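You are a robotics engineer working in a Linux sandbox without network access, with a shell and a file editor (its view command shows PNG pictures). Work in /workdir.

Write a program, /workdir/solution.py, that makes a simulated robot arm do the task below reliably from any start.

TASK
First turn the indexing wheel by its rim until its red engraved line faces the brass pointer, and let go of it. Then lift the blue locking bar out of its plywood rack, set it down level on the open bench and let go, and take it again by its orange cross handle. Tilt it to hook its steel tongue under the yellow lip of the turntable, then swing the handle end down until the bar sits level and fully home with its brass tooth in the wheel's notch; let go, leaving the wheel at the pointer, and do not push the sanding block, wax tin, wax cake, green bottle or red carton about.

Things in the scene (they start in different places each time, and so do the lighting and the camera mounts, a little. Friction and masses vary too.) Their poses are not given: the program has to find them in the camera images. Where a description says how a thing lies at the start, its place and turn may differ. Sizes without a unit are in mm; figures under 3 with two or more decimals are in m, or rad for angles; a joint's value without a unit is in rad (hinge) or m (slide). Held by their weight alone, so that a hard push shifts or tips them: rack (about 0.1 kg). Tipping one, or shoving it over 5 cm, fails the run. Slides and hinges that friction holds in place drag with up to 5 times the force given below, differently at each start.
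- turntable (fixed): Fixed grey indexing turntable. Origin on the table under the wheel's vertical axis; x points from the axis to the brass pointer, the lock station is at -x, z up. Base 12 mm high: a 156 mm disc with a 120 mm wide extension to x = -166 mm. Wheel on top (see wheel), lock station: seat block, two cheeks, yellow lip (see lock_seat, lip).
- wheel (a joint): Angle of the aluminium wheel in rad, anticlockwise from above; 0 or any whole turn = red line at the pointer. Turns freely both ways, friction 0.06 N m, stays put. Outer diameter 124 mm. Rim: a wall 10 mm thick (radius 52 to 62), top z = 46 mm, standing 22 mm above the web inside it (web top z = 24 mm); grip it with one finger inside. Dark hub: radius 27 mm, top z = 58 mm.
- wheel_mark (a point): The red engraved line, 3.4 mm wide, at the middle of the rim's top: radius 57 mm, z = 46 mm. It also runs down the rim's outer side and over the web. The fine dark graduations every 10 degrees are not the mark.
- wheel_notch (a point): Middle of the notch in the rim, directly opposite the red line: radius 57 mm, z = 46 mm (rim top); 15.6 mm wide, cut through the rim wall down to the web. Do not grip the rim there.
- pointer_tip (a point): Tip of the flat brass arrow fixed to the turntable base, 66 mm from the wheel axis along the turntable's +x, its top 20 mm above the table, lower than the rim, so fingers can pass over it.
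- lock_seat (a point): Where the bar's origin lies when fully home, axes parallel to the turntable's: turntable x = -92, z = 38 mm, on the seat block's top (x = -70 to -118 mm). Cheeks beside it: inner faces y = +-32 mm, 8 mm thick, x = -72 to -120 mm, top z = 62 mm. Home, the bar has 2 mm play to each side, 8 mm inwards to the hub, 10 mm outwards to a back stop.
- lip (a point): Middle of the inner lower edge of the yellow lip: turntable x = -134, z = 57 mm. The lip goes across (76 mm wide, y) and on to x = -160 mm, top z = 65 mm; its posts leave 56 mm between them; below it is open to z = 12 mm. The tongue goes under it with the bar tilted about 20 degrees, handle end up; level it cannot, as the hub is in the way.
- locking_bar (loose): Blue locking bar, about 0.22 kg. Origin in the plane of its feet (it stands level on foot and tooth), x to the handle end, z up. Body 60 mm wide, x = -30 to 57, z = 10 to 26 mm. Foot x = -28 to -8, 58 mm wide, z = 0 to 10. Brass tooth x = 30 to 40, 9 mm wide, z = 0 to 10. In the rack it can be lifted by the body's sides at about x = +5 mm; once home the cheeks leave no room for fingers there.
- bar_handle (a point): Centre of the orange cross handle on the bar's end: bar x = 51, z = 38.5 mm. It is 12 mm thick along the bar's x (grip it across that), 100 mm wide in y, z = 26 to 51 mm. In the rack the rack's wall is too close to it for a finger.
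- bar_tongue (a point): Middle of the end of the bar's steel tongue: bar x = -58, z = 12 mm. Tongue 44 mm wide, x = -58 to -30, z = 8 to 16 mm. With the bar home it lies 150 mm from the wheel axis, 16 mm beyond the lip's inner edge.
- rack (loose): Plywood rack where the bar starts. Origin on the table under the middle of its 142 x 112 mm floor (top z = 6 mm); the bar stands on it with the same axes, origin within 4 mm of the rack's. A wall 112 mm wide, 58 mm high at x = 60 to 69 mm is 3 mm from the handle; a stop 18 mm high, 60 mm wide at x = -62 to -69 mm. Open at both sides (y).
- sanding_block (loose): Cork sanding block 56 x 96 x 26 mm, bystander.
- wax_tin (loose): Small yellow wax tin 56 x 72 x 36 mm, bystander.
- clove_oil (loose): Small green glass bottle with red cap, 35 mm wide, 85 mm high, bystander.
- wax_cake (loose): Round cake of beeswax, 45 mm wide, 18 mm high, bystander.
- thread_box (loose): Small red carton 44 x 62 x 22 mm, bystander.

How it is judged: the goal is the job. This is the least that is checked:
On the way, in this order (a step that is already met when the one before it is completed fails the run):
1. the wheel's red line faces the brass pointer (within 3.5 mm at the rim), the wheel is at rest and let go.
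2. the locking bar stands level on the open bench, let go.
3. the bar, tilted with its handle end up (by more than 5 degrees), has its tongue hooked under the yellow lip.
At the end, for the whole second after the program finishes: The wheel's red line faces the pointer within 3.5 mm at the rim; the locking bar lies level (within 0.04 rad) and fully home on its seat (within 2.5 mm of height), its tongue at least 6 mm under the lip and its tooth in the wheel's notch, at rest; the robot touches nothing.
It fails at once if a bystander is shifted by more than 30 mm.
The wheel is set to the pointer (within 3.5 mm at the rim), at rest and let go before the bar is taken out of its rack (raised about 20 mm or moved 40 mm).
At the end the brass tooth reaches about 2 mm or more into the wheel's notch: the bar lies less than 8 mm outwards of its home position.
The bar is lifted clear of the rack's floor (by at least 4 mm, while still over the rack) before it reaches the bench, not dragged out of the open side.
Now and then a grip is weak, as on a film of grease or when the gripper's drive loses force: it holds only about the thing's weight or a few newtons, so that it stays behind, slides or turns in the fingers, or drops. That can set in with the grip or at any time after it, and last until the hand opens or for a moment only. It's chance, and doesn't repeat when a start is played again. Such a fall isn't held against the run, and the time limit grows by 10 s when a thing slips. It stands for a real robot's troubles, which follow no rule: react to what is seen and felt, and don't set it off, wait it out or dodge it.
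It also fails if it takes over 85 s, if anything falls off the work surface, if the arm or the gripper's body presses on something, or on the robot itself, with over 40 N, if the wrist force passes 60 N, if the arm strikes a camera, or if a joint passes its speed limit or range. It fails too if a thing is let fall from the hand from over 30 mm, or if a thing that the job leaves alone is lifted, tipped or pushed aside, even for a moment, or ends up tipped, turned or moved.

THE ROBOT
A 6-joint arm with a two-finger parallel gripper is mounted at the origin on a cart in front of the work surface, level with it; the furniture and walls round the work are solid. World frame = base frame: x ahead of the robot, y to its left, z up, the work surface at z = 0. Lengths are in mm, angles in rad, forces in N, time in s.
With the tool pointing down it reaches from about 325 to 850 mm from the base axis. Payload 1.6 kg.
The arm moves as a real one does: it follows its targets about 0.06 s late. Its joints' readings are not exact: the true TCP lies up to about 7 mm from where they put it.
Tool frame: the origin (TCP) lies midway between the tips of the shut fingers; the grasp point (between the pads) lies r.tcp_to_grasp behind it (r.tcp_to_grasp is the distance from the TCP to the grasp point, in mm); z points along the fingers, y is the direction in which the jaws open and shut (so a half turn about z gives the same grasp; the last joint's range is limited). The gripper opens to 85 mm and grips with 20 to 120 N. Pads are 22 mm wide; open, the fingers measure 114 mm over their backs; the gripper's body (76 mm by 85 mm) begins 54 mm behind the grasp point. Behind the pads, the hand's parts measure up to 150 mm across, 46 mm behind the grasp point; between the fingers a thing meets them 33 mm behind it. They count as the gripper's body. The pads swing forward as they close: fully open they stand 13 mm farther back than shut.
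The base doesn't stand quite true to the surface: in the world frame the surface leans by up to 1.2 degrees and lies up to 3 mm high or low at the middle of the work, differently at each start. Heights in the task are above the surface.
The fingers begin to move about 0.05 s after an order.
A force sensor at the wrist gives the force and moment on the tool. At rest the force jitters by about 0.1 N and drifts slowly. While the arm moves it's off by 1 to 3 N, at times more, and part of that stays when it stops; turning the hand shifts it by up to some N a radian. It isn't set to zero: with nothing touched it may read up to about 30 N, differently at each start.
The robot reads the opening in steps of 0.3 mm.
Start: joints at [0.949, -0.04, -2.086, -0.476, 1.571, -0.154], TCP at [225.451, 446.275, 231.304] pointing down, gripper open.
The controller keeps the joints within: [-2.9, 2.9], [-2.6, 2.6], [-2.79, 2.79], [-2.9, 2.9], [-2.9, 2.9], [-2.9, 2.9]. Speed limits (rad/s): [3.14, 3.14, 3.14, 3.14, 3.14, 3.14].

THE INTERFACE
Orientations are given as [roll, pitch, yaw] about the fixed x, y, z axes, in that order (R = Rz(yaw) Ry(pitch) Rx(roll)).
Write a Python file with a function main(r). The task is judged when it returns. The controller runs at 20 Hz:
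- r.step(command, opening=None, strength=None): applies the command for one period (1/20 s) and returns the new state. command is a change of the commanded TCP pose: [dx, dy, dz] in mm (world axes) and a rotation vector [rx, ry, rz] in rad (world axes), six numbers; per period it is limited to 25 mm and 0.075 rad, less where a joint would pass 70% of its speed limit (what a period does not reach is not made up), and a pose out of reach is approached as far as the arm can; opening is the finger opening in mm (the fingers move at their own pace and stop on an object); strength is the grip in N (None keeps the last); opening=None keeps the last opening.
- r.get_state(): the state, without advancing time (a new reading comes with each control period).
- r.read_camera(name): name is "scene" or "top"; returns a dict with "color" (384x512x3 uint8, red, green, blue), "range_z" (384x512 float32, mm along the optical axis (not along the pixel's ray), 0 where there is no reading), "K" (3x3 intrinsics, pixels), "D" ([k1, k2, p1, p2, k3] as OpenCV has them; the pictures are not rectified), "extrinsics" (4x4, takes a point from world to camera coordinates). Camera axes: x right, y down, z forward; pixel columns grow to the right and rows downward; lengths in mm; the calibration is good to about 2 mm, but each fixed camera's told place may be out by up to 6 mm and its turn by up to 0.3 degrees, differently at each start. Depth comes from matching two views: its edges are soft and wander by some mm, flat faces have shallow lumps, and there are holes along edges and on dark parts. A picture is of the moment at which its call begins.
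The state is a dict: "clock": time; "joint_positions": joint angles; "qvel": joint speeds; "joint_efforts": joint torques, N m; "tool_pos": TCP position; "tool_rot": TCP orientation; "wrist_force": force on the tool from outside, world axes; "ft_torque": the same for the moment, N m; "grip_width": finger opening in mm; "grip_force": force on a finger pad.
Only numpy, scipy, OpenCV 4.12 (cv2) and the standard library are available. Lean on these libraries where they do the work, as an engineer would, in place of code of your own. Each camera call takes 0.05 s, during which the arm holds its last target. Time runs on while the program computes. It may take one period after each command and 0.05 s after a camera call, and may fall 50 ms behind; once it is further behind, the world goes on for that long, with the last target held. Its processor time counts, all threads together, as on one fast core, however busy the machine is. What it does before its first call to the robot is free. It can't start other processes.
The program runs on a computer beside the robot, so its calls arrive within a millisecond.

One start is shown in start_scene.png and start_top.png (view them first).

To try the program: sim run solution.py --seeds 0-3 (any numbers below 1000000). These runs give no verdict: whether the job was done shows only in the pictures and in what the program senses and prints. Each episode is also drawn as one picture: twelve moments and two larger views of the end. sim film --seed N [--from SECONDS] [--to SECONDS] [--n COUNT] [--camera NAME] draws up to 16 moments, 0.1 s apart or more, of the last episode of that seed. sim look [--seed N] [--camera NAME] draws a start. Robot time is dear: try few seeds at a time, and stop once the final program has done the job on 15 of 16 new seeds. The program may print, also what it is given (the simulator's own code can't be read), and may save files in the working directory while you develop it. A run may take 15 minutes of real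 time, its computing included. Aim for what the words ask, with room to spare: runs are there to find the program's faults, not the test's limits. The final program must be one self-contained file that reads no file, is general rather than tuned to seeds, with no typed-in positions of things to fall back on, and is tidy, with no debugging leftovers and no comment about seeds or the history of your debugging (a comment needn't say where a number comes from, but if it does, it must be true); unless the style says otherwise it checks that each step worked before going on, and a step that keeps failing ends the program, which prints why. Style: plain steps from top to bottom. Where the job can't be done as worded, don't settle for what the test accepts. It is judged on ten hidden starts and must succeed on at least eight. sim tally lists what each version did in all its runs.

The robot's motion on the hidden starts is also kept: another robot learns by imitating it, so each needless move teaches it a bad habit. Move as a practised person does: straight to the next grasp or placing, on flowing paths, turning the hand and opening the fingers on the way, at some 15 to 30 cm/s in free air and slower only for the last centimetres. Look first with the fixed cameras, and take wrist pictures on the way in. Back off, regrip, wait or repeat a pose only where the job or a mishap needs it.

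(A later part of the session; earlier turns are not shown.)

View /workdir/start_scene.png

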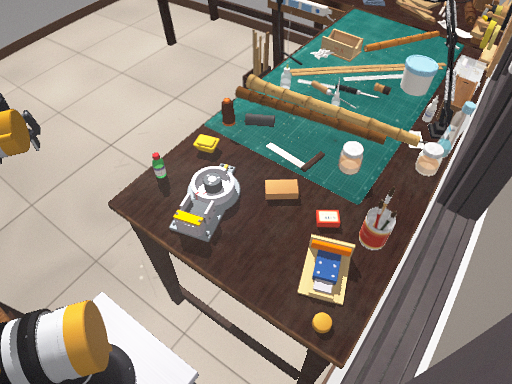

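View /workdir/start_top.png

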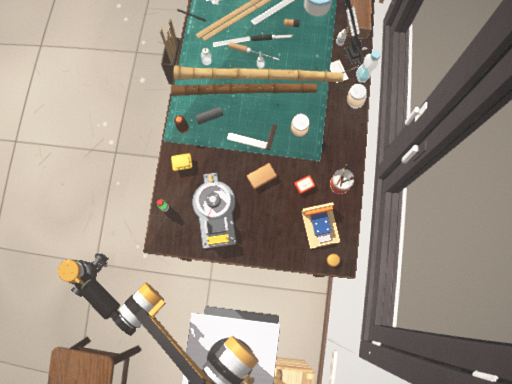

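```bash
cd /workdir && sed -n 1,470p solution.py
```

```bash
cd /workdir && sed -n 470,960p solution.py
```

```bash
cd /workdir && cat dev/rec.py dev/hooks.py dev/extra.py dev/plan.txt dev/show.py; sim tally
```

```text
"""Turn the indexing wheel to its pointer, stand the locking bar on the bench, then hook it home.

Lengths are in mm and angles in rad. Poses are 4x4 frames in the world as the two fixed cameras
see it. The hand's frame is the TCP's turned over: z up along the fingers, jaws along y.
The job itself is in do_job, at the end of the file.
"""
import itertools

import cv2
import numpy as np
from numpy.linalg import inv, norm
from scipy import ndimage
from scipy.optimize import least_squares
from scipy.spatial import KDTree
from scipy.spatial.transform import Rotation


class Failure(Exception):
    """The job cannot go on; the message says why."""


class Mishap(Exception):
    """A step went wrong, but may be tried again."""


# ---------------------------------------------------------------- geometry

def frame(x=0.0, y=0.0, z=0.0, roll=0.0, pitch=0.0, yaw=0.0):
    T = np.eye(4)
    T[:3, :3] = Rotation.from_euler("xyz", [roll, pitch, yaw]).as_matrix()
    T[:3, 3] = x, y, z
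    return T


def coordinates(T):
    return np.r_[T[:3, 3], Rotation.from_matrix(T[:3, :3]).as_euler("xyz")]


def nudge(v):
    """Frame from a shift v[:3] and a rotation vector v[3:]."""
    T = np.eye(4)
    T[:3, :3] = cv2.Rodrigues(np.array(v[3:], float))[0]
    T[:3, 3] = v[:3]
    return T


def plane_frame(slope_x, slope_y, height):
    return nudge([0, 0, height, slope_y, -slope_x, 0])


def apply(T, points):
    return np.asarray(points, float) @ T[:3, :3].T + T[:3, 3]


def raised(T, height):
    return frame(z=height) @ T


def heading(T):
    return np.arctan2(T[1, 0], T[0, 0])


def lean(T):
    return np.arccos(np.clip(T[2, 2], -1, 1))


def wrap(angle):
    return (angle + np.pi) % (2 * np.pi) - np.pi


def polar(radius, angle, z):
    return np.stack(np.broadcast_arrays(radius * np.cos(angle), radius * np.sin(angle), z), -1)


def in_reach(points):
    radius = np.hypot(points[..., 0], points[..., 1])
    return (radius > 325) & (radius < 850) & (points[..., 0] > 0)


# ---------------------------------------------------------------- shapes

# Weights on red, green and blue that make a part's edges stand out.
GREY, YELLOW, BLUE, ORANGE = (0, 0.3, 0.7), (0.6, 0.4, -1), (-1, 0, 1), (1, -0.25, -0.75)


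class Shape:
    """Boxes and rings that make up a thing, with points along the edges of those given a colour."""

    def __init__(self):
        self.solids = []
        self.edges = np.empty((0, 4, 3))    # point, normals of its two faces, colour weights

    def box(self, x0, x1, width, z0, z1, colour=None, y=0.0):
        lo, hi = np.array([x0, y - width / 2, z0]), np.array([x1, y + width / 2, z1])
        self.solids.append(lambda p: ((p > lo) & (p < hi)).all(-1))
        faces = itertools.product(range(3), (-1, 1))
        for (a, sign_a), (b, sign_b) in itertools.combinations(faces, 2):
            if a != b and (colour != GREY or (b, sign_b) == (2, 1)):
                points = np.linspace(lo + 4, hi - 4, max(int(((hi - lo)[3 - a - b] - 4) / 3), 0))
                points[:, a], points[:, b] = (hi if sign_a > 0 else lo)[a], (hi if sign_b > 0 else lo)[b]
                self.add_edges(points, sign_a * np.eye(3)[a], sign_b * np.eye(3)[b], colour)
        return self

    def ring(self, r0, r1, z0, z1, colour=None):
        def holds(p):
            radius = np.hypot(p[..., 0], p[..., 1])
            return (radius >= r0) & (radius < r1) & (p[..., 2] > z0) & (p[..., 2] < z1)

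        self.solids.append(holds)
        for radius, out in ((r0, -1), (r1, 1)):
            angles = np.linspace(0, 2 * np.pi, int(2 * radius), endpoint=False)
            self.add_edges(polar(radius, angles, z1), polar(out, angles, 0), (0, 0, 1), colour)
            if colour != GREY:
                self.add_edges(polar(radius, angles, z0), polar(out, angles, 0), (0, 0, -1), colour)
        return self

    def add_edges(self, points, normal_a, normal_b, colour):
        if colour is not None:
            rows = np.stack(np.broadcast_arrays(points, normal_a, normal_b, colour), 1)
            self.edges = np.concatenate([self.edges, rows])

    def hides(self, points, eye):
        """Which points the shape hides from an eye, all in its own frame."""
        rays = (eye - points) / norm(eye - points, axis=1, keepdims=True)
        along = points[:, None] + rays[:, None] * np.r_[0.3, 2:80:4][:, None]
        return np.any([holds(along).any(1) for holds in self.solids], 0)


TURNTABLE = (Shape()
             .ring(0, 78, 0, 12, GREY)                 # base: disc, extension, tab under the pointer
             .box(-166, -50, 120, 0, 12, GREY)
             .box(70, 105, 50, 0, 12, GREY)
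             .ring(0, 77, 0, 12.5)                     # these three cover the seams between them
             .box(-100, 0, 118, 0, 12.5)
             .box(0, 90, 48, 0, 12.5)
             .ring(0, 61, 12, 24)                      # web
             .ring(52, 62, 12, 46, GREY)               # rim
             .ring(0, 27, 24, 58, GREY)                # hub
             .box(-118, -70, 64, 12, 38)               # seat
             .box(-120, -72, 8, 12, 62, GREY, y=36)    # cheeks
             .box(-120, -72, 8, 12, 62, GREY, y=-36)
             .box(-165, -134, 76, 12, 56)              # posts and back stop
             .box(-160, -134, 76, 57, 65, YELLOW))     # lip
BAR = (Shape()
       .box(-30, 57, 60, 10, 26, BLUE)                 # body
       .box(45, 57, 100, 26, 51, ORANGE)               # handle
       .box(-58, -30, 44, 8, 16))                      # tongue
RACK = Shape().box(-71, 71, 112, 0, 6, GREY).box(60, 69, 112, 6, 58, GREY)
CAP = Shape().ring(0, 31, -17, 0, YELLOW)              # the yellow cap on top of the robot's wrist
CAP_IN_HAND = frame(z=271)

BAR_ENDS = np.array([(-30, 0, 26), (51, 0, 40)], float)

# Points on the undersides of the bar and of the hand, for keeping them clear of things.
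BAR_UNDERSIDE = np.array([(x, y, z) for x, half, z in ((-58, 22, 8), (-28, 29, 0), (-8, 29, 0), (20, 30, 10),
                                                       (40, 4, 0), (57, 30, 10), (51, 50, 26))
                          for y in (-half, 0, half)], float)
HAND_UNDERSIDE = np.array([(0, y, 0) for y in (-20, 0, 20)] + [(0, y, 13) for y in (-50, 50)]
                          + [(0, y, 60) for y in (-75, 75)] + [(x, 0, 70) for x in (-38, 38)], float)


# ---------------------------------------------------------------- cameras

FINE = 1.25    # pixels searched to each side of an edge in the last round of a fit

# How far a fitted pose may be expected to lie from the guess, along and about its own axes.
FLAT = (15, 15, 0.01, 1e-4, 1e-4, 0.15)    # standing level
HELD = (4, 0.01, 2, 1e-4, 0.02, 1e-4)      # sagging in the grip on the handle
CLOSE = (4, 4, 3, 0.03, 0.06, 0.06)
LOOSE = (15, 15, 15, 0.3, 0.3, 0.3)


class Camera:
    """A fixed camera, its pose and its latest picture."""

    def __init__(self, r, name):
        self.r, self.name = r, name
        shot = self.shoot()
        self.K, self.D = np.array(shot["K"], float), np.array(shot["D"], float)
        self.extrinsics = np.array(shot["extrinsics"], float)
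        v, u = np.indices(self.depth.shape)
        pixels = np.dstack([u, v]).astype(np.float32)
        rays = cv2.undistortPoints(pixels.reshape(-1, 1, 2), self.K, self.D).reshape(pixels.shape)
        self.rays = np.dstack([rays, np.ones_like(rays[..., 0])])

    def shoot(self):
        shot = self.r.read_camera(self.name)
        self.rgb, self.depth = shot["color"].astype(np.float32), shot["range_z"]
        self.nearest = cv2.erode(np.where(self.depth > 0, self.depth, 1e4), np.ones((3, 3)))
        return shot

    def eye(self, T):
        """The camera's place in frame T."""
        return inv(self.extrinsics @ T)[:3, 3]

    def project(self, points, extrinsics=None):
        local = apply(self.extrinsics if extrinsics is None else extrinsics, points)
        pixels = cv2.projectPoints(local.reshape(-1, 3), np.zeros(3), np.zeros(3), self.K, self.D)[0]
        return pixels.reshape(local.shape[:-1] + (2,))

    @staticmethod
    def sample(image, pixels):
        return cv2.remap(image, pixels.astype(np.float32), None, cv2.INTER_LINEAR)

    def cloud(self, T):
        """The depth picture as points in frame T; NaN where there is no reading."""
        depth = np.where(self.depth > 0, self.depth, np.nan)
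        return apply(inv(self.extrinsics @ T), self.rays * depth[..., None])

    def sees(self, points, things):
        """Which points are in the picture, hidden neither by the arm nor by things (shape, pose)."""
        nearest = self.sample(self.nearest, self.project(points)[None])[0]
        seen = nearest > apply(self.extrinsics, points)[:, 2] - 90
        for shape, T in things:
            seen &= ~shape.hides(apply(inv(T), points), self.eye(T))
        return seen

    def edges_seen(self, shape, T, others=()):
        """The edges in view. Of coloured parts only the outline counts, since the hue changes there."""
        points, normal_a, normal_b, weights = shape.edges.transpose(1, 0, 2)
        rays = self.eye(T) - points
        outline = (rays * normal_a).sum(1) * (rays * normal_b).sum(1) < 0
        edges = shape.edges[outline | (weights == GREY).all(1)]
        return edges[self.sees(apply(T, edges[:, 0]), [(shape, T), *others])]

    def match(self, edges, T, reach):
        """Find the edges of a shape at T in the picture, within reach pixels: points, pixels, normals."""
        points, normal_a, normal_b, weights = edges.transpose(1, 0, 2)
        pixels, along, out = (self.project(apply(T, points + shift))
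                              for shift in (0, np.cross(normal_a, normal_b), normal_a + normal_b))
        normals = (along - pixels)[:, ::-1] * [1, -1]
        normals /= norm(normals, axis=1, keepdims=True) + 1e-9
        normals *= np.sign(((out - pixels) * normals).sum(1, keepdims=True))

        steps = np.arange(-reach - 1, reach + 1.01, 0.25)
        colours = self.sample(self.rgb, pixels[:, None] + normals[:, None] * steps[:, None])
        grey = (weights == GREY).all(1, keepdims=True)
        profile = np.einsum("nsc,nc->ns", colours, weights) * np.where(grey, 1, 200 / (colours.max(-1) + 30))
        fall = -4 * ndimage.gaussian_filter1d(profile, 1.8, order=1, mode="nearest")
        fall = np.where(grey, abs(fall), fall)
        peak = (fall >= np.roll(fall, 1, 1)) & (fall > np.roll(fall, -1, 1)) & (abs(steps) <= reach)
        score = peak * fall * np.exp(-(steps / reach) ** 2)
        found = score.max(1) > 10
        best = score[found].argmax(1)
        before, at, after = (fall[found, best + k] for k in (-1, 0, 1))
        shift = steps[best] + 0.125 * (after - before) / (2 * at - before - after)
        return points[found], pixels[found] + normals[found] * shift[:, None], normals[found]

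    def misfit(self, matches, T, extrinsics=None):
        points, pixels, normals = matches
        if not len(points):
            return np.zeros(0)
        return ((self.project(apply(T, points), extrinsics) - pixels) * normals).sum(1)


def robust(errors, scale=0.6):
    """Pixel errors as residuals in which those well beyond scale count for little."""
    return 0.7 * scale * np.sign(errors) * np.sqrt(np.log1p((errors / scale) ** 2))


def fit(cameras, shape, guess, spread, reaches=(4, 2, FINE), others=()):
    """Pose of a shape from its edges near a guess, and the number of edge points that agree with it."""
    views = [(camera, camera.edges_seen(shape, guess, others)) for camera in cameras]
    views = [(camera, edges) for camera, edges in views if len(edges)]
    if not views:
        return guess, 0

    def pose(x):
        return guess @ nudge(x * spread)

    def errors(x):
        return np.concatenate([camera.misfit(found, pose(x)) for camera, found in matches])

    x = np.zeros(6)
    for reach in reaches:
        matches = [(camera, camera.match(edges, pose(x), reach)) for camera, edges in views]
        x = least_squares(lambda x: np.r_[robust(errors(x), reach / 2), x], x, method="lm", ftol=1e-2).x
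    return pose(x), int((abs(errors(x)) < 0.7).sum())


# ---------------------------------------------------------------- finding things

def largest_blob(mask, what):
    count, labels, stats, _ = cv2.connectedComponentsWithStats(mask.astype(np.uint8))
    if count < 2 or stats[1:, cv2.CC_STAT_AREA].max() < 12:
        raise Failure(f"cannot see {what}")
    return labels == 1 + stats[1:, cv2.CC_STAT_AREA].argmax()


def find_bench(camera):
    """The bench's plane as one camera's depth has it, and the points that lie on it."""
    points = camera.cloud(np.eye(4))[::2, ::2]
    rgb = cv2.blur(camera.rgb, (5, 5))[::2, ::2]
    level = in_reach(points) & (abs(points[..., 2]) < 25)
    points = points[level & (abs(rgb - np.median(rgb[level], 0)).max(-1) < 16)]
    A, keep = np.c_[points[:, :2], np.ones(len(points))], np.ones(len(points), bool)
    for _ in range(3):
        plane = np.linalg.lstsq(A[keep], points[keep, 2], rcond=None)[0]
        error = A @ plane - points[:, 2]
        keep = abs(error) < 2.5 * error[keep].std()
    return plane_frame(*plane), points[keep]


def spot_turntable(camera, points):
    """Rough pose of the turntable on the bench: the large grey thing with the yellow lip at its rear."""
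    red, green, blue = cv2.split(camera.rgb)
    most, least = np.max([red, green, blue], 0), np.min([red, green, blue], 0)
    low = in_reach(points) & (points[..., 2] > -15) & (points[..., 2] < 85)
    grey = largest_blob(low & (least > 0.8 * most) & (most > 60), "the turntable")
    beside = cv2.dilate(grey.astype(np.uint8), np.ones((13, 13))) > 0
    yellow = (green > 0.75 * red) & (green > 1.5 * blue) & (green > 100)
    lip = points[largest_blob(low & beside & yellow & (points[..., 2] > 45), "the yellow lip")].mean(0)
    points = points[grey]
    axis = points[(norm(points - lip, axis=1) > 90) & (points[:, 2] > 20)].mean(0) - lip
    return frame(*lip[:2], yaw=np.arctan2(axis[1], axis[0])) @ frame(147)


def spot_bar(camera, points):
    """Rough pose of the bar over the bench, taken as level: the blue body and the orange handle."""
    red, green, blue = cv2.split(camera.rgb)
    low = in_reach(points) & (points[..., 2] > -15) & (points[..., 2] < 160)
    body = points[largest_blob(low & (blue > 1.5 * red + 15) & (blue > 1.2 * green), "the blue bar")].mean(0)
    near = (norm(points - body, axis=-1) < 85) & (points[..., 2] > body[2] - 5)
    handle = points[largest_blob(near & (red > green + 8) & (red > 1.6 * blue + 35), "the orange handle")]
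    axis = handle.mean(0) - body
    spreads, directions = np.linalg.eigh(np.cov(handle[:, :2].T))
    if spreads[1] > 15 ** 2:    # enough of the handle shows to tell how it lies
        axis = directions[:, 0] * np.sign(directions[:, 0] @ axis[:2])
    return frame(*body[:2], body[2] - 24, yaw=np.arctan2(axis[1], axis[0])) @ frame(-6)


def survey(cameras):
    """Bench, turntable and bar, fitted together with the errors in the cameras' told poses."""
    sightings, patches = [], []
    for camera in cameras:
        bench, patch = find_bench(camera)
        points = camera.cloud(bench)
        table, bar = spot_turntable(camera, points), spot_bar(camera, points)
        bar[2, 3] = 6    # on the rack's floor
        poses, sighting = [], []
        for shape, rough in ((TURNTABLE, table), (BAR, bar)):
            T, agreeing = fit([camera], shape, bench @ rough, FLAT, (6, 3, 2))
            if agreeing < 40:
                raise Failure("the turntable or the bar does not look as it should")
            poses.append(T)
            sighting.append(camera.match(camera.edges_seen(shape, T), T, FINE))
        sightings.append(sighting)
        patches.append(apply(camera.extrinsics, patch[::len(patch) // 100]))
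    middle = (poses[0][:2, 3] + poses[1][:2, 3]) / 2

    def unpack(x):
        """x: each camera's pose (12), the bench (3) and each depth scale (2) in units of their doubt; two places."""
        extrinsics = [nudge(error * [3, 3, 3, 0.002, 0.002, 0.002]) @ camera.extrinsics
                      for error, camera in zip(x[:12].reshape(2, 6), cameras)]
        bench = frame(*middle) @ plane_frame(*x[12:15] * [0.012, 0.012, 2]) @ frame(*-middle)
        placed = [bench @ frame(T[0, 3] + dx, T[1, 3] + dy, z, yaw=heading(T) + turn / 100)
                  for T, (dx, dy, turn), z in zip(poses, x[17:].reshape(2, 3), (0, 6))]
        return extrinsics, bench, placed

    def residuals(x, scale):
        extrinsics, bench, placed = unpack(x)
        rows = [x[:17]]
        for camera, E, sighting, patch, stretch in zip(cameras, extrinsics, sightings, patches, x[15:17]):
            rows += [robust(camera.misfit(found, T, E), scale) for found, T in zip(sighting, placed)]
            heights = apply(inv(E @ bench), patch * (1 + 0.003 * stretch))[:, 2]
            rows.append(heights / (patch[:, 2] / 500) ** 2)
        return np.concatenate(rows)

    x = np.zeros(23)
    for scale in (50, 0.6):
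        x = least_squares(residuals, x, method="lm", ftol=1e-3, args=(scale,)).x
    extrinsics, bench, (table, bar) = unpack(x)
    for camera, E in zip(cameras, extrinsics):
        camera.extrinsics = E
    return bench, table, bar


class Surroundings:
    """Maps of the bench from the first pictures: how high things stand, and where it is bare."""

    CELL = 4.0

    def __init__(self, scene_camera, top_camera, bench, table, rack):
        self.bench = bench
        self.grid = np.stack(np.mgrid[0:900:self.CELL, -850:850:self.CELL, 0:1], -1)[:, :, 0]

        known = apply(inv(bench), np.vstack([apply(table, TURNTABLE.edges[:, 0]), apply(rack, RACK.edges[:, 0])]))
        with_bar = np.vstack([known, apply(inv(bench) @ rack, BAR.edges[:, 0])])
        points = scene_camera.cloud(bench)
        points = points[(points[..., 2] > 12) & (points[..., 2] < 200) & in_reach(points)]
        points = points[KDTree(with_bar[:, :2]).query(points[:, :2])[0] > 20]
        points = np.vstack([points * [1, 1, 1.2], known])    # depth rounds off the tops of slim things
        height = np.zeros(self.grid.shape[:2], np.float32)
        np.maximum.at(height, self.cells(points), points[:, 2])
        self.height = cv2.dilate(height, cv2.getStructuringElement(cv2.MORPH_ELLIPSE, (11, 11)))
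        self.headroom = ndimage.distance_transform_edt(height < 70) * self.CELL

        # The bare bench is level and has the bench's hue, in the light or in shadow.
        pixels = top_camera.project(apply(bench, self.grid))
        rgb = top_camera.sample(top_camera.rgb, pixels)
        level = abs(top_camera.sample(top_camera.cloud(bench)[..., 2].astype(np.float32), pixels)) < 30
        level = ndimage.binary_closing(level, iterations=3)
        colour = np.median(rgb[level & in_reach(self.grid)], 0)
        hue = abs(rgb / (rgb.sum(-1, keepdims=True) + 1) - colour / colour.sum()).max(-1)
        bare = ndimage.median_filter(level & (hue < 0.07) & (rgb.sum(-1) < 1.6 * colour.sum()), 3)
        self.room = ndimage.distance_transform_edt(bare & (height == 0)) * self.CELL

    def cells(self, points):
        index = np.round((points[..., :2] - self.grid[0, 0, :2]) / self.CELL).astype(int)
        return tuple(np.moveaxis(index.clip(0, np.array(self.grid.shape[:2]) - 1), -1, 0))

    def gap_under(self, points):
        """How far world points lie above the things within 20 mm of them."""
        points = apply(inv(self.bench), points)
        return points[..., 2] - self.height[self.cells(points)]

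    def clearance(self, places, yaw):
        """Room round the bar, and round the hand on either grip, at places on the bench."""
        outline = [(x, y, 0) for x in (-58, -34) for y in (-25, 0, 25)] + [(80, 0, 0)]
        outline += [(x, y, 0) for x in (-10, 12, 34, 57) for y in (-52, -26, 0, 26, 52)]
        low = self.room[self.cells(places[:, None] + apply(frame(yaw=yaw), outline))]
        high = self.headroom[self.cells(places[:, None] + apply(frame(yaw=yaw), [(5, 0, 0), (51, 0, 0)]))]
        return np.minimum(low.min(1), high.min(1) - 80)

    def free_spot(self, bar, home):
        """Where to stand the bar: with room round it, and little out of its way home."""
        places = self.grid[::2, ::2][self.room[::2, ::2] > 45]
        places = places[abs(norm(places, axis=1) - 570) < 190]
        options = []
        for yaw in heading(home) + np.radians(np.arange(-90, 91, 15)):
            room = self.clearance(places, yaw)
            way = sum(norm(places[:, :2] - T[:2, 3], axis=1) for T in (bar, home))
            turning = abs(wrap(yaw - heading(bar))) + 1.3 * abs(yaw - heading(home))
            cost = way + 100 * turning + 4 * (35 - room).clip(0) + 30 * (18 - room).clip(0)
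            options += [(cost[k], yaw, *places[k]) for k in np.argsort(cost)[:1] if room[k] > 8]
        if not options:
            raise Failure("there is no room on the bench to set the bar down")
        _, yaw, *place = min(options)
        return self.bench @ frame(*place, yaw=yaw)


class Scene:
    """The cameras and what they tell of the things."""

    def __init__(self, r):
        self.cameras = [Camera(r, "scene"), Camera(r, "top")]
        self.bench, self.table, self.bar = survey(self.cameras)
        self.rack = self.bar @ frame(z=-6)
        self.home = self.table @ frame(-92, 0, 38)
        self.around = Surroundings(*self.cameras, self.bench, self.table, self.rack)

    def look(self):
        for camera in self.cameras:
            camera.shoot()

    def wheel_angle(self):
        """Angle of the red line from the pointer, or None if the line is not in view."""
        radii = np.r_[54:61:2, 32:50:2.5][:, None]
        heights = np.where(radii > 52, 46.1, 24.1)

        def redness(camera, angles):
            rgb = camera.sample(camera.rgb, camera.project(apply(self.table, polar(radii, angles, heights))))
            return rgb[..., 0] - rgb[..., 1] - abs(rgb[..., 1] - rgb[..., 2])

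        angles = np.radians(np.arange(-180, 180, 1.5))
        ridges = sum(ndimage.white_tophat(redness(camera, angles).clip(0), (1, 11), mode="wrap").clip(0, 40)
                     for camera in self.cameras)
        rough = angles[ndimage.gaussian_filter1d(ridges.sum(0), 1, mode="wrap").argmax()]

        angles = rough + np.radians(np.arange(-10, 10.1, 0.5))
```

```text
        angles = rough + np.radians(np.arange(-10, 10.1, 0.5))
        line = apply(self.table, polar(radii, rough, heights)[:, 0])
        middles, weights = [], []
        for camera in self.cameras:
            red = redness(camera, angles)
            red -= np.maximum(red[:, :3].mean(1), red[:, -3:].mean(1)).clip(-10)[:, None]
            strength = red.max(1)
            good = (strength > 12) & camera.sees(line, [(TURNTABLE, self.table)])
            core = (red[good] - 0.3 * strength[good, None]).clip(0)
            middles.extend(core @ angles / core.sum(1))
            weights.extend(radii[good, 0] ** 2 * strength[good].clip(0, 50))
        off = np.array(middles) - np.median(middles or [0])
        if (abs(off) < 0.04).sum() < 4:
            return None
        return np.average(middles, weights=weights / (1 + (off / 0.03) ** 2))

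    def fit_bar(self, guess, spread, reaches=(4, 2, FINE)):
        return fit(self.cameras, BAR, guess, spread, reaches, [(TURNTABLE, self.table)])

    def sees_bar_at(self, expected):
        """Whether the pictures show both ends of the bar within a few mm of an expected pose."""
        bar, agreeing = self.fit_bar(expected, CLOSE)
        return agreeing > 70 and abs(apply(inv(expected) @ bar, BAR_ENDS) - BAR_ENDS).max() < 7

    def search_bar(self):
        """The bar's pose wherever it lies, or None if it cannot be made out the right way up."""
        for camera in self.cameras:
            try:
                rough = self.bench @ spot_bar(camera, camera.cloud(self.bench))
            except Failure:
                continue
            fits = [fit(self.cameras, BAR, rough @ frame(6, 0, 24, roll, pitch) @ frame(-6, 0, -24), LOOSE, (7, 4, 2))
                    for roll, pitch in ((0, 0), (0.35, 0), (-0.35, 0), (0, 0.35), (0, -0.35), (0, -0.7))]
            bar, agreeing = self.fit_bar(max(fits, key=lambda found: found[1])[0], LOOSE)
            if agreeing > 70:
                return self.settled(bar)
        return None

    def settled(self, bar):
        """A freely fitted pose is rough. Where the bar rests on something known, fit it again as resting there."""
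        if self.lies_between_cheeks(bar):
            x, _, z, _, pitch, _ = coordinates(inv(self.home) @ bar)
            return self.fit_bar(self.home @ frame(x, 0, max(z, 0), pitch=pitch), (4, 0.01, 1, 1e-4, 0.1, 1e-4))[0]
        floor = self.rack @ frame(z=6) if (abs((inv(self.rack) @ bar)[:2, 3]) < [71, 56]).all() else self.bench
        above = inv(floor) @ bar
        if lean(above) < 0.1 and above[2, 3] < 4:
            return self.fit_bar(floor @ frame(*above[:2, 3], yaw=heading(above)), FLAT)[0]
        return bar

    def stands_on_open_bench(self, bar):
        bar = inv(self.bench) @ bar
        feet = apply(bar, [(-28, -29, 0), (-28, 29, 0), (40, 0, 0), (80, 0, 0)])
        return lean(bar) < 0.05 and abs(bar[2, 3]) < 3 and self.around.room[self.around.cells(feet)].min() > 0

    def handle_is_walled_in(self, bar):
        wall = apply(self.rack, [(64, y, 58) for y in range(-56, 57, 8)])
        return norm(wall - apply(bar, [51, 0, 45]), axis=1).min() < 45

    def lies_between_cheeks(self, bar):
        off = inv(self.home) @ bar
        return abs(heading(off)) < 0.12 and (abs(off[:3, 3] - [12, 0, 0]) < [26, 6, 14]).all()

    def lies_home(self, bar):
        x, y, z = (apply(inv(self.home) @ bar, BAR_ENDS) - BAR_ENDS).T
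        return -5.5 < x.min() and x.max() < 9 and abs(y).max() < 5 and z.max() < 4


# ---------------------------------------------------------------- the arm

PERIOD = 0.05
FAST, NEAR, TOUCH = 270, 100, 9    # mm/s: in free air, close to things, feeling for contact
TURN_RATE = 1.4                    # rad/s
SENSOR_TO_TIPS = 0.192             # m: lever of a force at the finger tips about the wrist sensor

# Commands are relative to the robot's stated start pose, from which the first readings stray by a mm or two.
START = frame(225.451, 446.275, 231.304, yaw=1.103)


def timed(points, seconds, blend=0.4):
    """A point for each period of a path through points, with its start, stop and corners smoothed."""
    times = np.r_[0, np.cumsum(seconds)]
    window = np.hanning(round(blend / PERIOD) + 1)[1:-1]
    clock = np.arange(2 - len(window), np.ceil(times[-1] / PERIOD) + len(window)) * PERIOD
    return np.transpose([np.convolve(np.interp(clock, times, column), window / window.sum(), "valid")
                         for column in np.transpose(points)])


def wrist_angle(hand):
    """The last joint's angle with the hand pointing down; the hand stands 76 mm beside the arm's plane."""
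    x, y = hand[:2, 3]
    return np.arctan2(y, x) - np.arcsin(76 / np.hypot(x, y)) - heading(hand)


class Arm:
    def __init__(self, r):
        self.r, self.state = r, r.get_state()
        self.offset = np.zeros(3)    # from where the joints put the hand to where the cameras see it
        self.sent = START            # the commanded pose, in the joints' terms
        self.load = None             # the bar's pose in the hand, while it is held
        self.load_width = 0.0

    def hand(self):
        return frame(*self.state["tool_pos"] + self.offset, *self.state["tool_rot"]) @ frame(roll=np.pi)

    def target(self):
        return frame(*self.offset) @ self.sent

    def felt(self):
        """Force on the finger tips and the twisting moment. The moments give the steadier level forces."""
        moment = self.state["ft_torque"]
        return np.array([-moment[1] / SENSOR_TO_TIPS, moment[0] / SENSOR_TO_TIPS,
                         self.state["wrist_force"][2], moment[2]])

    def step(self, hand=None, opening=None, strength=None):
        goal = self.sent if hand is None else frame(*-self.offset) @ hand
        turn = Rotation.from_matrix(goal[:3, :3] @ self.sent[:3, :3].T).as_rotvec()
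        self.state = self.r.step(np.r_[goal[:3, 3] - self.sent[:3, 3], turn], opening, strength)
        self.sent = goal

    def move(self, legs, opening=None, after_rise=0, limit=12):
        """Flow through legs of (hand pose, speed). Stops and returns False on meeting a force over limit.

        The fingers go to opening on the way, once the hand has risen by after_rise.
        """
        points = np.array([coordinates(T) for T in [self.target()] + [T for T, _ in legs]])
        change = np.diff(points, axis=0)
        seconds = np.maximum(norm(change[:, :3], axis=1) / [speed for _, speed in legs],
                             norm(change[:, 3:], axis=1) / TURN_RATE)
        path = timed(points, seconds + 1e-6)
        history = [self.felt()]
        for before, point in zip([points[0], *path], path):
            clear = after_rise <= 0 or self.hand()[2, 3] > points[0, 2] + after_rise
            self.step(frame(*point), opening if clear else None)
            if self.load is not None and self.state["grip_width"] < self.load_width - 4:
                self.load = None
                for share in (0.7, 1.1, 1.25):    # brake
                    self.step(frame(*point + share * (point - before)))
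                raise Mishap("the bar slipped out of the fingers")
            history.append(self.felt())
            push = history[-1][2] - np.median(history, 0)[2]
            knock = norm((history[-1] - history[-6:][0])[:2])
            slack = 0.5 * norm((point - before)[:3])    # the readings are rougher at speed
            if push > limit + slack or max(-push, knock) > 15 + slack:
                self.step(raised(self.hand(), 0.3 * np.sign(push)))
                return False
        return True

    def go(self, legs, opening=None, after_rise=0):
        """A move that should meet nothing."""
        if not self.move(legs, opening, after_rise):
            raise Mishap("the hand met something in its way")

    def grip(self, width, strength):
        """Close the fingers on a thing of that width."""
        for count in range(20):
            before = self.state["grip_width"]
            self.step(opening=0, strength=strength)
            if count > 1 and before - self.state["grip_width"] < 0.7:
                break
        self.load_width = self.state["grip_width"]
        if abs(self.load_width - width) > 4:
            raise Mishap("the fingers did not close on the bar")

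    def let_go(self, opening):
        self.load = None
        for _ in range(12):
            self.step(opening=opening)
            if self.state["grip_width"] > opening - 5:
                break

    def handier(self, grip):
        """Of a grip and the same turned by half, the one that the wrist reaches with less turning."""
        grips = [T for T in (grip, grip @ frame(yaw=np.pi)) if abs(wrist_angle(T)) < 2.7]
        return min(grips, key=lambda T: abs(heading(T) - heading(self.sent)) + 0.6 * abs(heading(T)))


def route(arm, scene, end, rise=0.0):
    """Legs that lift the hand by rise, then arch to end so that it and its load clear the things between."""
    start = raised(arm.target(), rise)
    points = np.linspace(coordinates(start), coordinates(end), 8 + int(norm((end - start)[:3, 3]) / 20))
    underside = HAND_UNDERSIDE if arm.load is None else np.vstack([HAND_UNDERSIDE, apply(arm.load, BAR_UNDERSIDE)])
    gaps = scene.around.gap_under(np.array([apply(frame(*point), underside) for point in points])).min(1)
    z = points[:, 2] + (14 - gaps).clip(0)
    for _ in range(len(z) ** 2):    # pull the path taut
        z[1:-1] = np.maximum(z[1:-1], (z[:-2] + z[2:]) / 2)
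    points[:, 2] = z
    lift = [(raised(arm.target(), min(rise, 6)), NEAR)]
    return lift + [(frame(*point), FAST) for point in points] + [(end, FAST)]


def look(arm, scene, spread=(4, 4, 1.5)):
    """Take pictures, and correct the hand's position by the yellow cap on the wrist. True if that is seen."""
    arm.step()
    scene.look()
    expected = arm.hand() @ CAP_IN_HAND
    cap, agreeing = fit(scene.cameras, CAP, expected, (*spread, 1e-4, 1e-4, 1e-4), (spread[0], 2, FINE))
    if agreeing > 30:
        arm.offset += (cap - expected)[:3, 3]
    return agreeing > 30


# ---------------------------------------------------------------- the wheel

TRIES = 4
RIM_RADIUS, RIM_WIDTH, RIM_OPENING = 56.4, 11.2, 24    # for flat pads on the curved wall
RIM_CREEP = 0.008         # share of a turn that the rim loses in the pads
RIM_TWIST = 23.0          # N m/rad: stiffness of the grip against twisting
WHEEL_TOLERANCE = 2 / 57


def rim_grip(scene, place, side, z=34):
    return scene.table @ frame(yaw=place) @ frame(RIM_RADIUS, 0, z, yaw=side * np.pi / 2)


def choose_rim_grip(arm, scene, angle):
    """Where to take the rim so that one sweep turns it home, clear of the notch and the lock station."""
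    options = []
    for place, side in itertools.product(np.radians(np.arange(-125, 126, 5)), (-1, 1)):
        grip, end = rim_grip(scene, place, side), place - angle
        if (abs(end) < 2.1 and abs(heading(grip) - angle) < 3
                and max(abs(wrist_angle(grip)), abs(wrist_angle(grip) + angle)) < 2.7):
            turning = abs(heading(grip) - heading(arm.sent)) + abs(heading(grip) - angle)
            knuckle = apply(scene.table, polar(110, np.linspace(place, end, 12), 85))
            crowded = scene.around.gap_under(knuckle).min() < 0
            hiding = np.clip(0.9 - end, 0, 0.6)    # the line shows best past a hand that ends left of the pointer
            options.append((0.5 * turning + 0.3 * abs(end) + 3 * hiding + 4 * crowded, place, side))
    if not options:
        raise Failure("no grip on the rim turns the wheel home")
    return min(options)[1:]


class RimHold:
    """The hand on the rim. It gives way to the wheel, so that an error in the axis does not strain the grip."""

    def __init__(self, arm, scene, place, side):
        self.arm, self.scene, self.place, self.side = arm, scene, place, side
        self.free = arm.felt()
        self.give = np.zeros(3)

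    def step(self, place, opening=None, strength=None):
        felt = self.arm.felt() - self.free
        outward, forward, up = (self.scene.table @ frame(yaw=place))[:3, :3].T
        self.give += outward * np.clip(0.03 * felt[:3] @ outward, -0.7, 0.7) + up * np.clip(0.006 * felt[2], -0.3, 0.3)
        if place != self.place:
            self.give -= forward * np.clip(0.6 * felt[3], -0.5, 0.5)
        self.arm.step(frame(*self.give) @ rim_grip(self.scene, place, self.side), opening, strength)

    def close(self):
        """Close gently, then firmly. Returns the twist in the grip, which the wheel will take up as it turns."""
        for opening, strength in zip((19, 16, 14, 12, 10, 0, 0, 0, 0, 0), (20, 20, 20, 20, 20, 30, 50, 70, 90, 90)):
            self.step(self.place, opening, strength)
        if not RIM_WIDTH - 6 < self.arm.state["grip_width"] < RIM_WIDTH + 3:
            raise Mishap("the fingers did not close on the rim")
        return (self.free - self.arm.felt())[3] / RIM_TWIST

    def turn(self, angle):
        end = self.place + angle * (1 + RIM_CREEP)
        for place in [*timed([[self.place], [end]], [abs(angle) / 1.25], 0.6)[:, 0], end]:
            self.step(place)
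        self.place = end


def turn_wheel(arm, scene, angle):
    """Take the rim and turn the wheel back by angle. Returns the angle left, if the red line shows past the hand."""
    place, side = choose_rim_grip(arm, scene, angle)
    above, over_rim, astride, down = (rim_grip(scene, place, side, z) for z in (74, 51, 43, 34))
    arm.go(route(arm, scene, above), RIM_OPENING)
    if not look(arm, scene, (9, 9, 9)):
        raise Failure("cannot see the cap on the wrist")
    hold = RimHold(arm, scene, place, side)
    if not arm.move([(over_rim, NEAR), (astride, 25), (down, NEAR)], limit=6):
        raise Mishap("a finger landed on the wheel")
    twist = hold.close()
    hold.turn(-angle - twist)
    scene.look()
    left = scene.wheel_angle()
    if left is not None and 0.7 * WHEEL_TOLERANCE < abs(left) < 0.15:
        hold.turn(-left)
        scene.look()
        left = scene.wheel_angle()
    return left


def set_wheel(arm, scene):
    """Set the wheel to the pointer. Ends with the hand above the bar, from where the wheel is in full view."""
    angle = scene.wheel_angle()
    for _ in range(TRIES):
        if angle is None:
            raise Failure("cannot see the wheel's red line")
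        try:
            angle = turn_wheel(arm, scene, angle)
        except Mishap as mishap:
            print(f"Mishap: {mishap}.")
            angle = None
        arm.let_go(RIM_OPENING)
        if angle is None or abs(angle) < WHEEL_TOLERANCE:
            go_above_body(arm, scene)
            look(arm, scene)
            angle = scene.wheel_angle()
        if angle is not None:
            print(f"The red line is {angle * 57:+.1f} mm from the pointer.")
            if abs(angle) < WHEEL_TOLERANCE:
                return
    raise Failure("the wheel will not come to the pointer")


# ---------------------------------------------------------------- the bar, to the bench

def body_grip(arm, scene):
    return arm.handier(scene.bar @ frame(5, 0, 4))


def handle_grip(arm, scene):
    return arm.handier(scene.bar @ frame(51, 0, 33, yaw=np.pi / 2))


def go_above_body(arm, scene):
    rise = max(62 - (inv(scene.bench) @ arm.target())[2, 3], 0)    # out of the wheel before the fingers open
    arm.go(route(arm, scene, body_grip(arm, scene) @ frame(z=55), rise), 85, after_rise=rise)


def go_above_handle(arm, scene):
    arm.go(route(arm, scene, handle_grip(arm, scene) @ frame(z=32)), 30)


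def take_body(arm, scene):
    grip = body_grip(arm, scene)
    arm.go([(grip @ frame(z=20), FAST), (grip, 70)], 85)
    arm.grip(60, 22)
    load = coordinates(inv(arm.hand()) @ scene.bar)
    load[1] = 0    # the jaws centre it
    arm.load = frame(*load)


def set_down(arm, scene):
    """Carry the bar to a free spot, lower it until the bench bears it, and let go."""
    spot = scene.around.free_spot(arm.hand() @ arm.load, scene.home)
    down = spot @ inv(arm.load)
    legs = route(arm, scene, raised(down, 22), 12) + [(raised(down, 2.5), NEAR), (raised(down, -7), TOUCH)]
    if arm.move(legs, limit=5):
        raise Mishap("the bar did not meet the bench")
    off = inv(spot) @ arm.hand() @ arm.load
    if norm(off[:2, 3]) > 10 or off[2, 3] > 25:
        raise Mishap("the bar met something on its way")
    scene.bar = spot @ frame(*off[:2, 3], yaw=heading(off))
    arm.let_go(arm.load_width + 18)


def swing_to_handle(arm, scene):
    """From the body's sides up over the handle, turning the hand and narrowing the fingers on the way."""
    above = handle_grip(arm, scene) @ frame(z=32)
    start, end = coordinates(raised(arm.target(), 38)), coordinates(above)
    over = start + 0.15 * (end - start)
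    over[2] = end[2]
    arm.go([(frame(*start), FAST), (frame(*over), FAST), (above, FAST)], 30, after_rise=55)


def see_bar(arm, scene):
    """Find the loose bar where it should be, or wherever it lies. True if it is where it should be."""
    for _ in range(2):
        look(arm, scene)
        as_expected = scene.sees_bar_at(scene.bar)
        bar = scene.fit_bar(scene.bar, FLAT)[0] if as_expected else scene.search_bar()
        if bar is not None:
            scene.bar = bar
            return as_expected
        arm.go([(frame(0, 60, 90) @ arm.target(), FAST)])    # out of the cameras' way
    raise Failure("cannot make out the bar, or it does not lie the right way up")


def recover(arm, scene, mishap):
    """Put down what is still held, lift the hand clear and find the bar."""
    print(f"Mishap: {mishap}.")
    if arm.load is not None:
        try:
            set_down(arm, scene)
        except Mishap as second:
            if arm.load is not None:
                raise Failure(f"{mishap}, and then {second}") from None
    arm.go([(raised(arm.target(), max(75 - arm.target()[2, 3], 30)), FAST)], arm.state["grip_width"] + 10)
    see_bar(arm, scene)


def stand_bar_on_bench(arm, scene):
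    """Lift the bar by its body and stand it on the open bench. Starts above the body, ends above the handle."""
    for _ in range(TRIES):
        try:
            take_body(arm, scene)
            set_down(arm, scene)
            swing_to_handle(arm, scene)
            if see_bar(arm, scene):
                return
        except Mishap as mishap:
            recover(arm, scene, mishap)
        if scene.stands_on_open_bench(scene.bar):
            go_above_handle(arm, scene)
            if see_bar(arm, scene):
                return
        go_above_body(arm, scene)
        see_bar(arm, scene)
    raise Failure("the bar will not stand on the bench")


# ---------------------------------------------------------------- the bar, home

# The bar's way home, as (x, height, tilt in degrees, speed); see at_station.
SEATED = -2    # the middle of the play in which the tooth is well in the notch and the bar clear of the hub
OVER_STATION = (23, 42, 20)
LOWER = [(23, 29, 20, NEAR), (23, 5, 20, 55)]
HOOK = [(0, 4.5, 16, 60)]
SWING = [(SEATED, 3, 6, 45), (SEATED, 2.3, 2, 25), (SEATED, 0.8, 0, TOUCH), (SEATED, -5, 0, TOUCH)]


def take_handle(arm, scene):
    grip = handle_grip(arm, scene)
    arm.go([(grip @ frame(z=21), NEAR), (grip @ frame(z=15), 50), (grip, NEAR)], 30)
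    arm.grip(12, 60)
    load = coordinates(inv(arm.hand()) @ scene.bar @ frame(51, 0, 40))
    load[1] = 0    # the jaws centre it
    arm.load = frame(*load) @ frame(-51, 0, -40)


def at_station(arm, scene, x, height, degrees, y=0.0):
    """The hand's pose with the bar tilted about its heel: x inwards of the seat's rear edge, height above it."""
    return scene.home @ frame(x - 26, y, height, pitch=-np.radians(degrees)) @ frame(26) @ inv(arm.load)


def see_load(arm, scene):
    """Look how the bar sits in the hand."""
    look(arm, scene)
    expected = arm.hand() @ arm.load
    if not scene.sees_bar_at(expected @ frame(2)):    # the grip gives a little under the bar's weight
        bar = scene.search_bar()
        if bar is None:
            raise Failure("cannot make out the bar in the hand")
        arm.load = inv(arm.hand()) @ bar
        raise Mishap("the bar has shifted in the fingers")
    arm.load = inv(arm.hand()) @ scene.fit_bar(expected, HELD)[0]


def seat_bar(arm, scene, between_cheeks):
    """Lower the tilted bar between the cheeks, slide its tongue under the lip and swing it down onto the seat.

    If it lands on a cheek or on the rim, back out, look again and aim a little to one side.
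    """
    def legs(path):
        return [(at_station(arm, scene, x, height, tilt, aim), speed) for x, height, tilt, speed in path]

    if between_cheeks:
        entry = [(max((inv(scene.home) @ scene.bar)[0, 3], 1), 4.5, 18, 40)]
    else:
        arm.go(route(arm, scene, at_station(arm, scene, *OVER_STATION), 12))
        see_load(arm, scene)
        entry = LOWER
    for aim in (0, 1.5, -1.5):
        arm.move(legs(entry + HOOK + SWING), limit=5)
        heel, tooth = apply(inv(scene.home) @ arm.hand() @ arm.load, [(-26, 0, 0), (35, 0, 0)])[:, 2]
        if tooth < 5:    # in the notch: the rim's top is 8 mm above the seat
            if tooth - heel > 1.5:
                arm.move(legs([(SEATED, heel, 0, 25)]))
            return
        print("The bar stopped short of its seat.")
        unhook = HOOK + LOWER[1:] if heel < 10 else []
        arm.go(legs(unhook + [(*OVER_STATION, NEAR)]))
        see_load(arm, scene)
        entry = LOWER
    raise Mishap("the bar does not go in")


def lock_wheel(arm, scene):
    """Take the bar by its handle and put it home. Starts above the handle, ends clear of everything."""
    for _ in range(TRIES):
        try:
            take_handle(arm, scene)
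            seat_bar(arm, scene, scene.lies_between_cheeks(scene.bar))
            arm.let_go(28)
            arm.go([(raised(arm.target(), 80), FAST)])
            scene.bar = scene.home @ frame(SEATED)
            see_bar(arm, scene)
        except Mishap as mishap:
            recover(arm, scene, mishap)
        if scene.lies_home(scene.bar):
            return
        if scene.handle_is_walled_in(scene.bar):
            go_above_body(arm, scene)
            see_bar(arm, scene)
            stand_bar_on_bench(arm, scene)
        else:
            go_above_handle(arm, scene)
            see_bar(arm, scene)
    raise Failure("the bar will not go home")
```

```text
import pickle, time, traceback, numpy as np, os
np.set_printoptions(precision=3,suppress=True,linewidth=200)
NS={'__name__':'sol'}
exec(compile(open('/workdir/solution.py').read(),'solution.py','exec'),NS)
if os.path.exists('/workdir/dev/hooks.py'): exec(open('/workdir/dev/hooks.py').read())
class Rec:
    def __init__(s,r): s.r=r; s.log=[]; s.pics=[]; s.tcp_to_grasp=r.tcp_to_grasp; s.arm=None; s.last=r.get_state(); s.hook=None
    def get_state(s): return s.r.get_state()
    def step(s,c,opening=None,strength=None):
        if s.hook: opening,strength=s.hook(s,opening,strength)
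        st=s.last=s.r.step(c,opening,strength); s.log.append((st,np.array(c),opening,s.arm.offset.copy() if s.arm else None)); return st
    def read_camera(s,n):
        p=s.r.read_camera(n); s.pics.append((n,s.last,p,s.arm.offset.copy() if s.arm else None)); return p
def main(r):
    R=Rec(r); A=NS['Arm']; init=A.__init__
    def i2(self,*a): init(self,*a); R.arm=self
    A.__init__=i2
    if 'setup' in globals(): setup(R)
    try: NS['main'](R)
    except Exception: traceback.print_exc(); print(traceback.format_exc())
    key=int(abs(R.pics[0][2]['extrinsics'][0,3])*1000)
    print('saved',key,'t',R.last['clock'])
    pickle.dump((R.log,R.pics),open(f'/workdir/data/run_{key}.pkl','wb'))
def setup(R):
    S=NS; inv=np.linalg.inv; co=S['coordinates']
    def wrap(name,after):
        f=S[name]
        def g(*a,**k):
            r=f(*a,**k); after(r,*a); return r
        S[name]=g
    t=lambda: round(R.last['clock'],2)
    wrap('turn_wheel',lambda r,arm,sc,a: print(t(),'turned',round(np.degrees(a)),'left',r and round(np.degrees(r),2),arm.offset))
    wrap('see_bar',lambda r,arm,sc: print(t(),'see_bar',r,'rel home',co(inv(sc.home)@sc.bar)))
    wrap('seat_bar',lambda r,arm,sc,b: print(t(),'seat',b,co(inv(sc.home)@arm.hand()@arm.load)))
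    Sc=S['Scene']; f=Sc.sees_bar_at
    def sees(self,e):
        b,n=self.fit_bar(e,S['CLOSE']); E=S['BAR_ENDS']; print('    sees',n,(S['apply'](inv(e)@b,E)-E).ravel().round(1)); return f(self,e)
    Sc.sees_bar_at=sees
    if 'extra' in globals(): extra(R)
if os.path.exists('/workdir/dev/extra.py'): exec(open('/workdir/dev/extra.py').read())
PLAN=eval(open('/workdir/dev/plan.txt').read())
def extra(R):
    st={'n':0,'left':0,'done':False,'k':0}; inv=np.linalg.inv
    Sc=NS['Scene']; i0=Sc.__init__
    def i1(self,*a): i0(self,*a); R.scene=self
    Sc.__init__=i1
    def hook(R,o,s):
        key=int(abs(R.pics[0][2]['extrinsics'][0,3])*1000); mode,arg=PLAN.get(key,(None,0)); arm=R.arm; w=R.last['grip_width']
        if st['left']:
            st['left']-=1
            return (st['w'] if st['left'] else 0),s
        if st['done'] or mode is None: return o,s
        fire=False
        if mode=='wheel' and R.last['grip_force']>80:
            st['k']+=1; fire=st['k']>arg; n=12; st['w']=14
        elif arm.load is not None:
            B=inv(R.scene.home)@arm.hand()@arm.load; n=6; st['w']=w+4
            if mode=='body' and w>40 or mode=='handle' and w<40:
                st['k']+=1; fire=st['k']>arg
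            if mode=='near' and w<40: fire=np.hypot(*B[:2,3])<arg
            if mode=='low' and w<40: fire=np.hypot(*B[:2,3])<40 and B[2,3]<arg
        if fire:
            print('INJECT',mode,arg,R.last['clock']); st['done']=True; st['left']=n; return st['w'],s
        return o,s
    R.hook=hook
{360574:('body',9),361502:('body',14),350359:('handle',8),352806:('near',75),362353:('near',30),353423:('low',30),347605:('low',13),363611:('wheel',12)}
import sys; sys.path.insert(0,'/workdir/dev'); sys.path.insert(0,'/workdir')
from tools import *
import solution as V
V.FLIP=V.frame(roll=np.pi)
def load(key):
    log,pics=pickle.load(open(f'/workdir/data/run_{key}.pkl','rb'))
    class R:
        cur={}
        def read_camera(s,n): return s.cur[n]
    r=R(); r.cur={p[0]:p[2] for p in pics[:2]}
    sc=V.Scene(r)
    def goto(i):
        r.cur={p[0]:p[2] for p in pics[2*i:2*i+2]}; sc.look(); st=pics[2*i][1]
        return V.frame(*(pics[2*i][3] if pics[2*i][3] is not None else np.zeros(3)))@V.frame(*st['tool_pos'],*st['tool_rot'])@V.FLIP
    return log,pics,sc,goto
if __name__=='__main__':
    log,pics,sc,goto=load(sys.argv[1]); t0,t1=float(sys.argv[2]),float(sys.argv[3]); k=int(sys.argv[4]) if len(sys.argv)>4 else 1
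    cmd=V.START[:3,3]
    for i,(st,c,o,off) in enumerate(log):
        cmd=cmd+c[:3]
        if t0<=st['clock']<=t1 and i%k==0:
            H=V.inv(sc.table)@V.frame(*off)@V.frame(*st['tool_pos'],*st['tool_rot'])@V.FLIP; p=pp(H); m=st['ft_torque']
            print(f"{st['clock']:.2f}",p,f"r{np.hypot(*p[:2]):.1f} a{np.degrees(np.arctan2(p[1],p[0])):.1f}",'e',st['tool_pos']-cmd,'F',st['wrist_force'].round(1),'M',m,f"w{st['grip_width']:.1f} g{st['grip_force']:.0f}")
version 1, dev/cap.py: 12 runs, on seeds 0-11; peak wrist force 0 N, highest fall 0 mm, largest shift of a thing to be left alone 0 mm
version 2, dev/explore.py: 1 runs, on seeds 0; peak wrist force 38 N, highest fall 0 mm, largest shift of a thing to be left alone 0 mm
version 3, dev/rec.py: 38 runs, on seeds 0-19; peak wrist force 42 N, highest fall 23 mm, largest shift of a thing to be left alone 59 mm
The program as it stands hasn't run.
```

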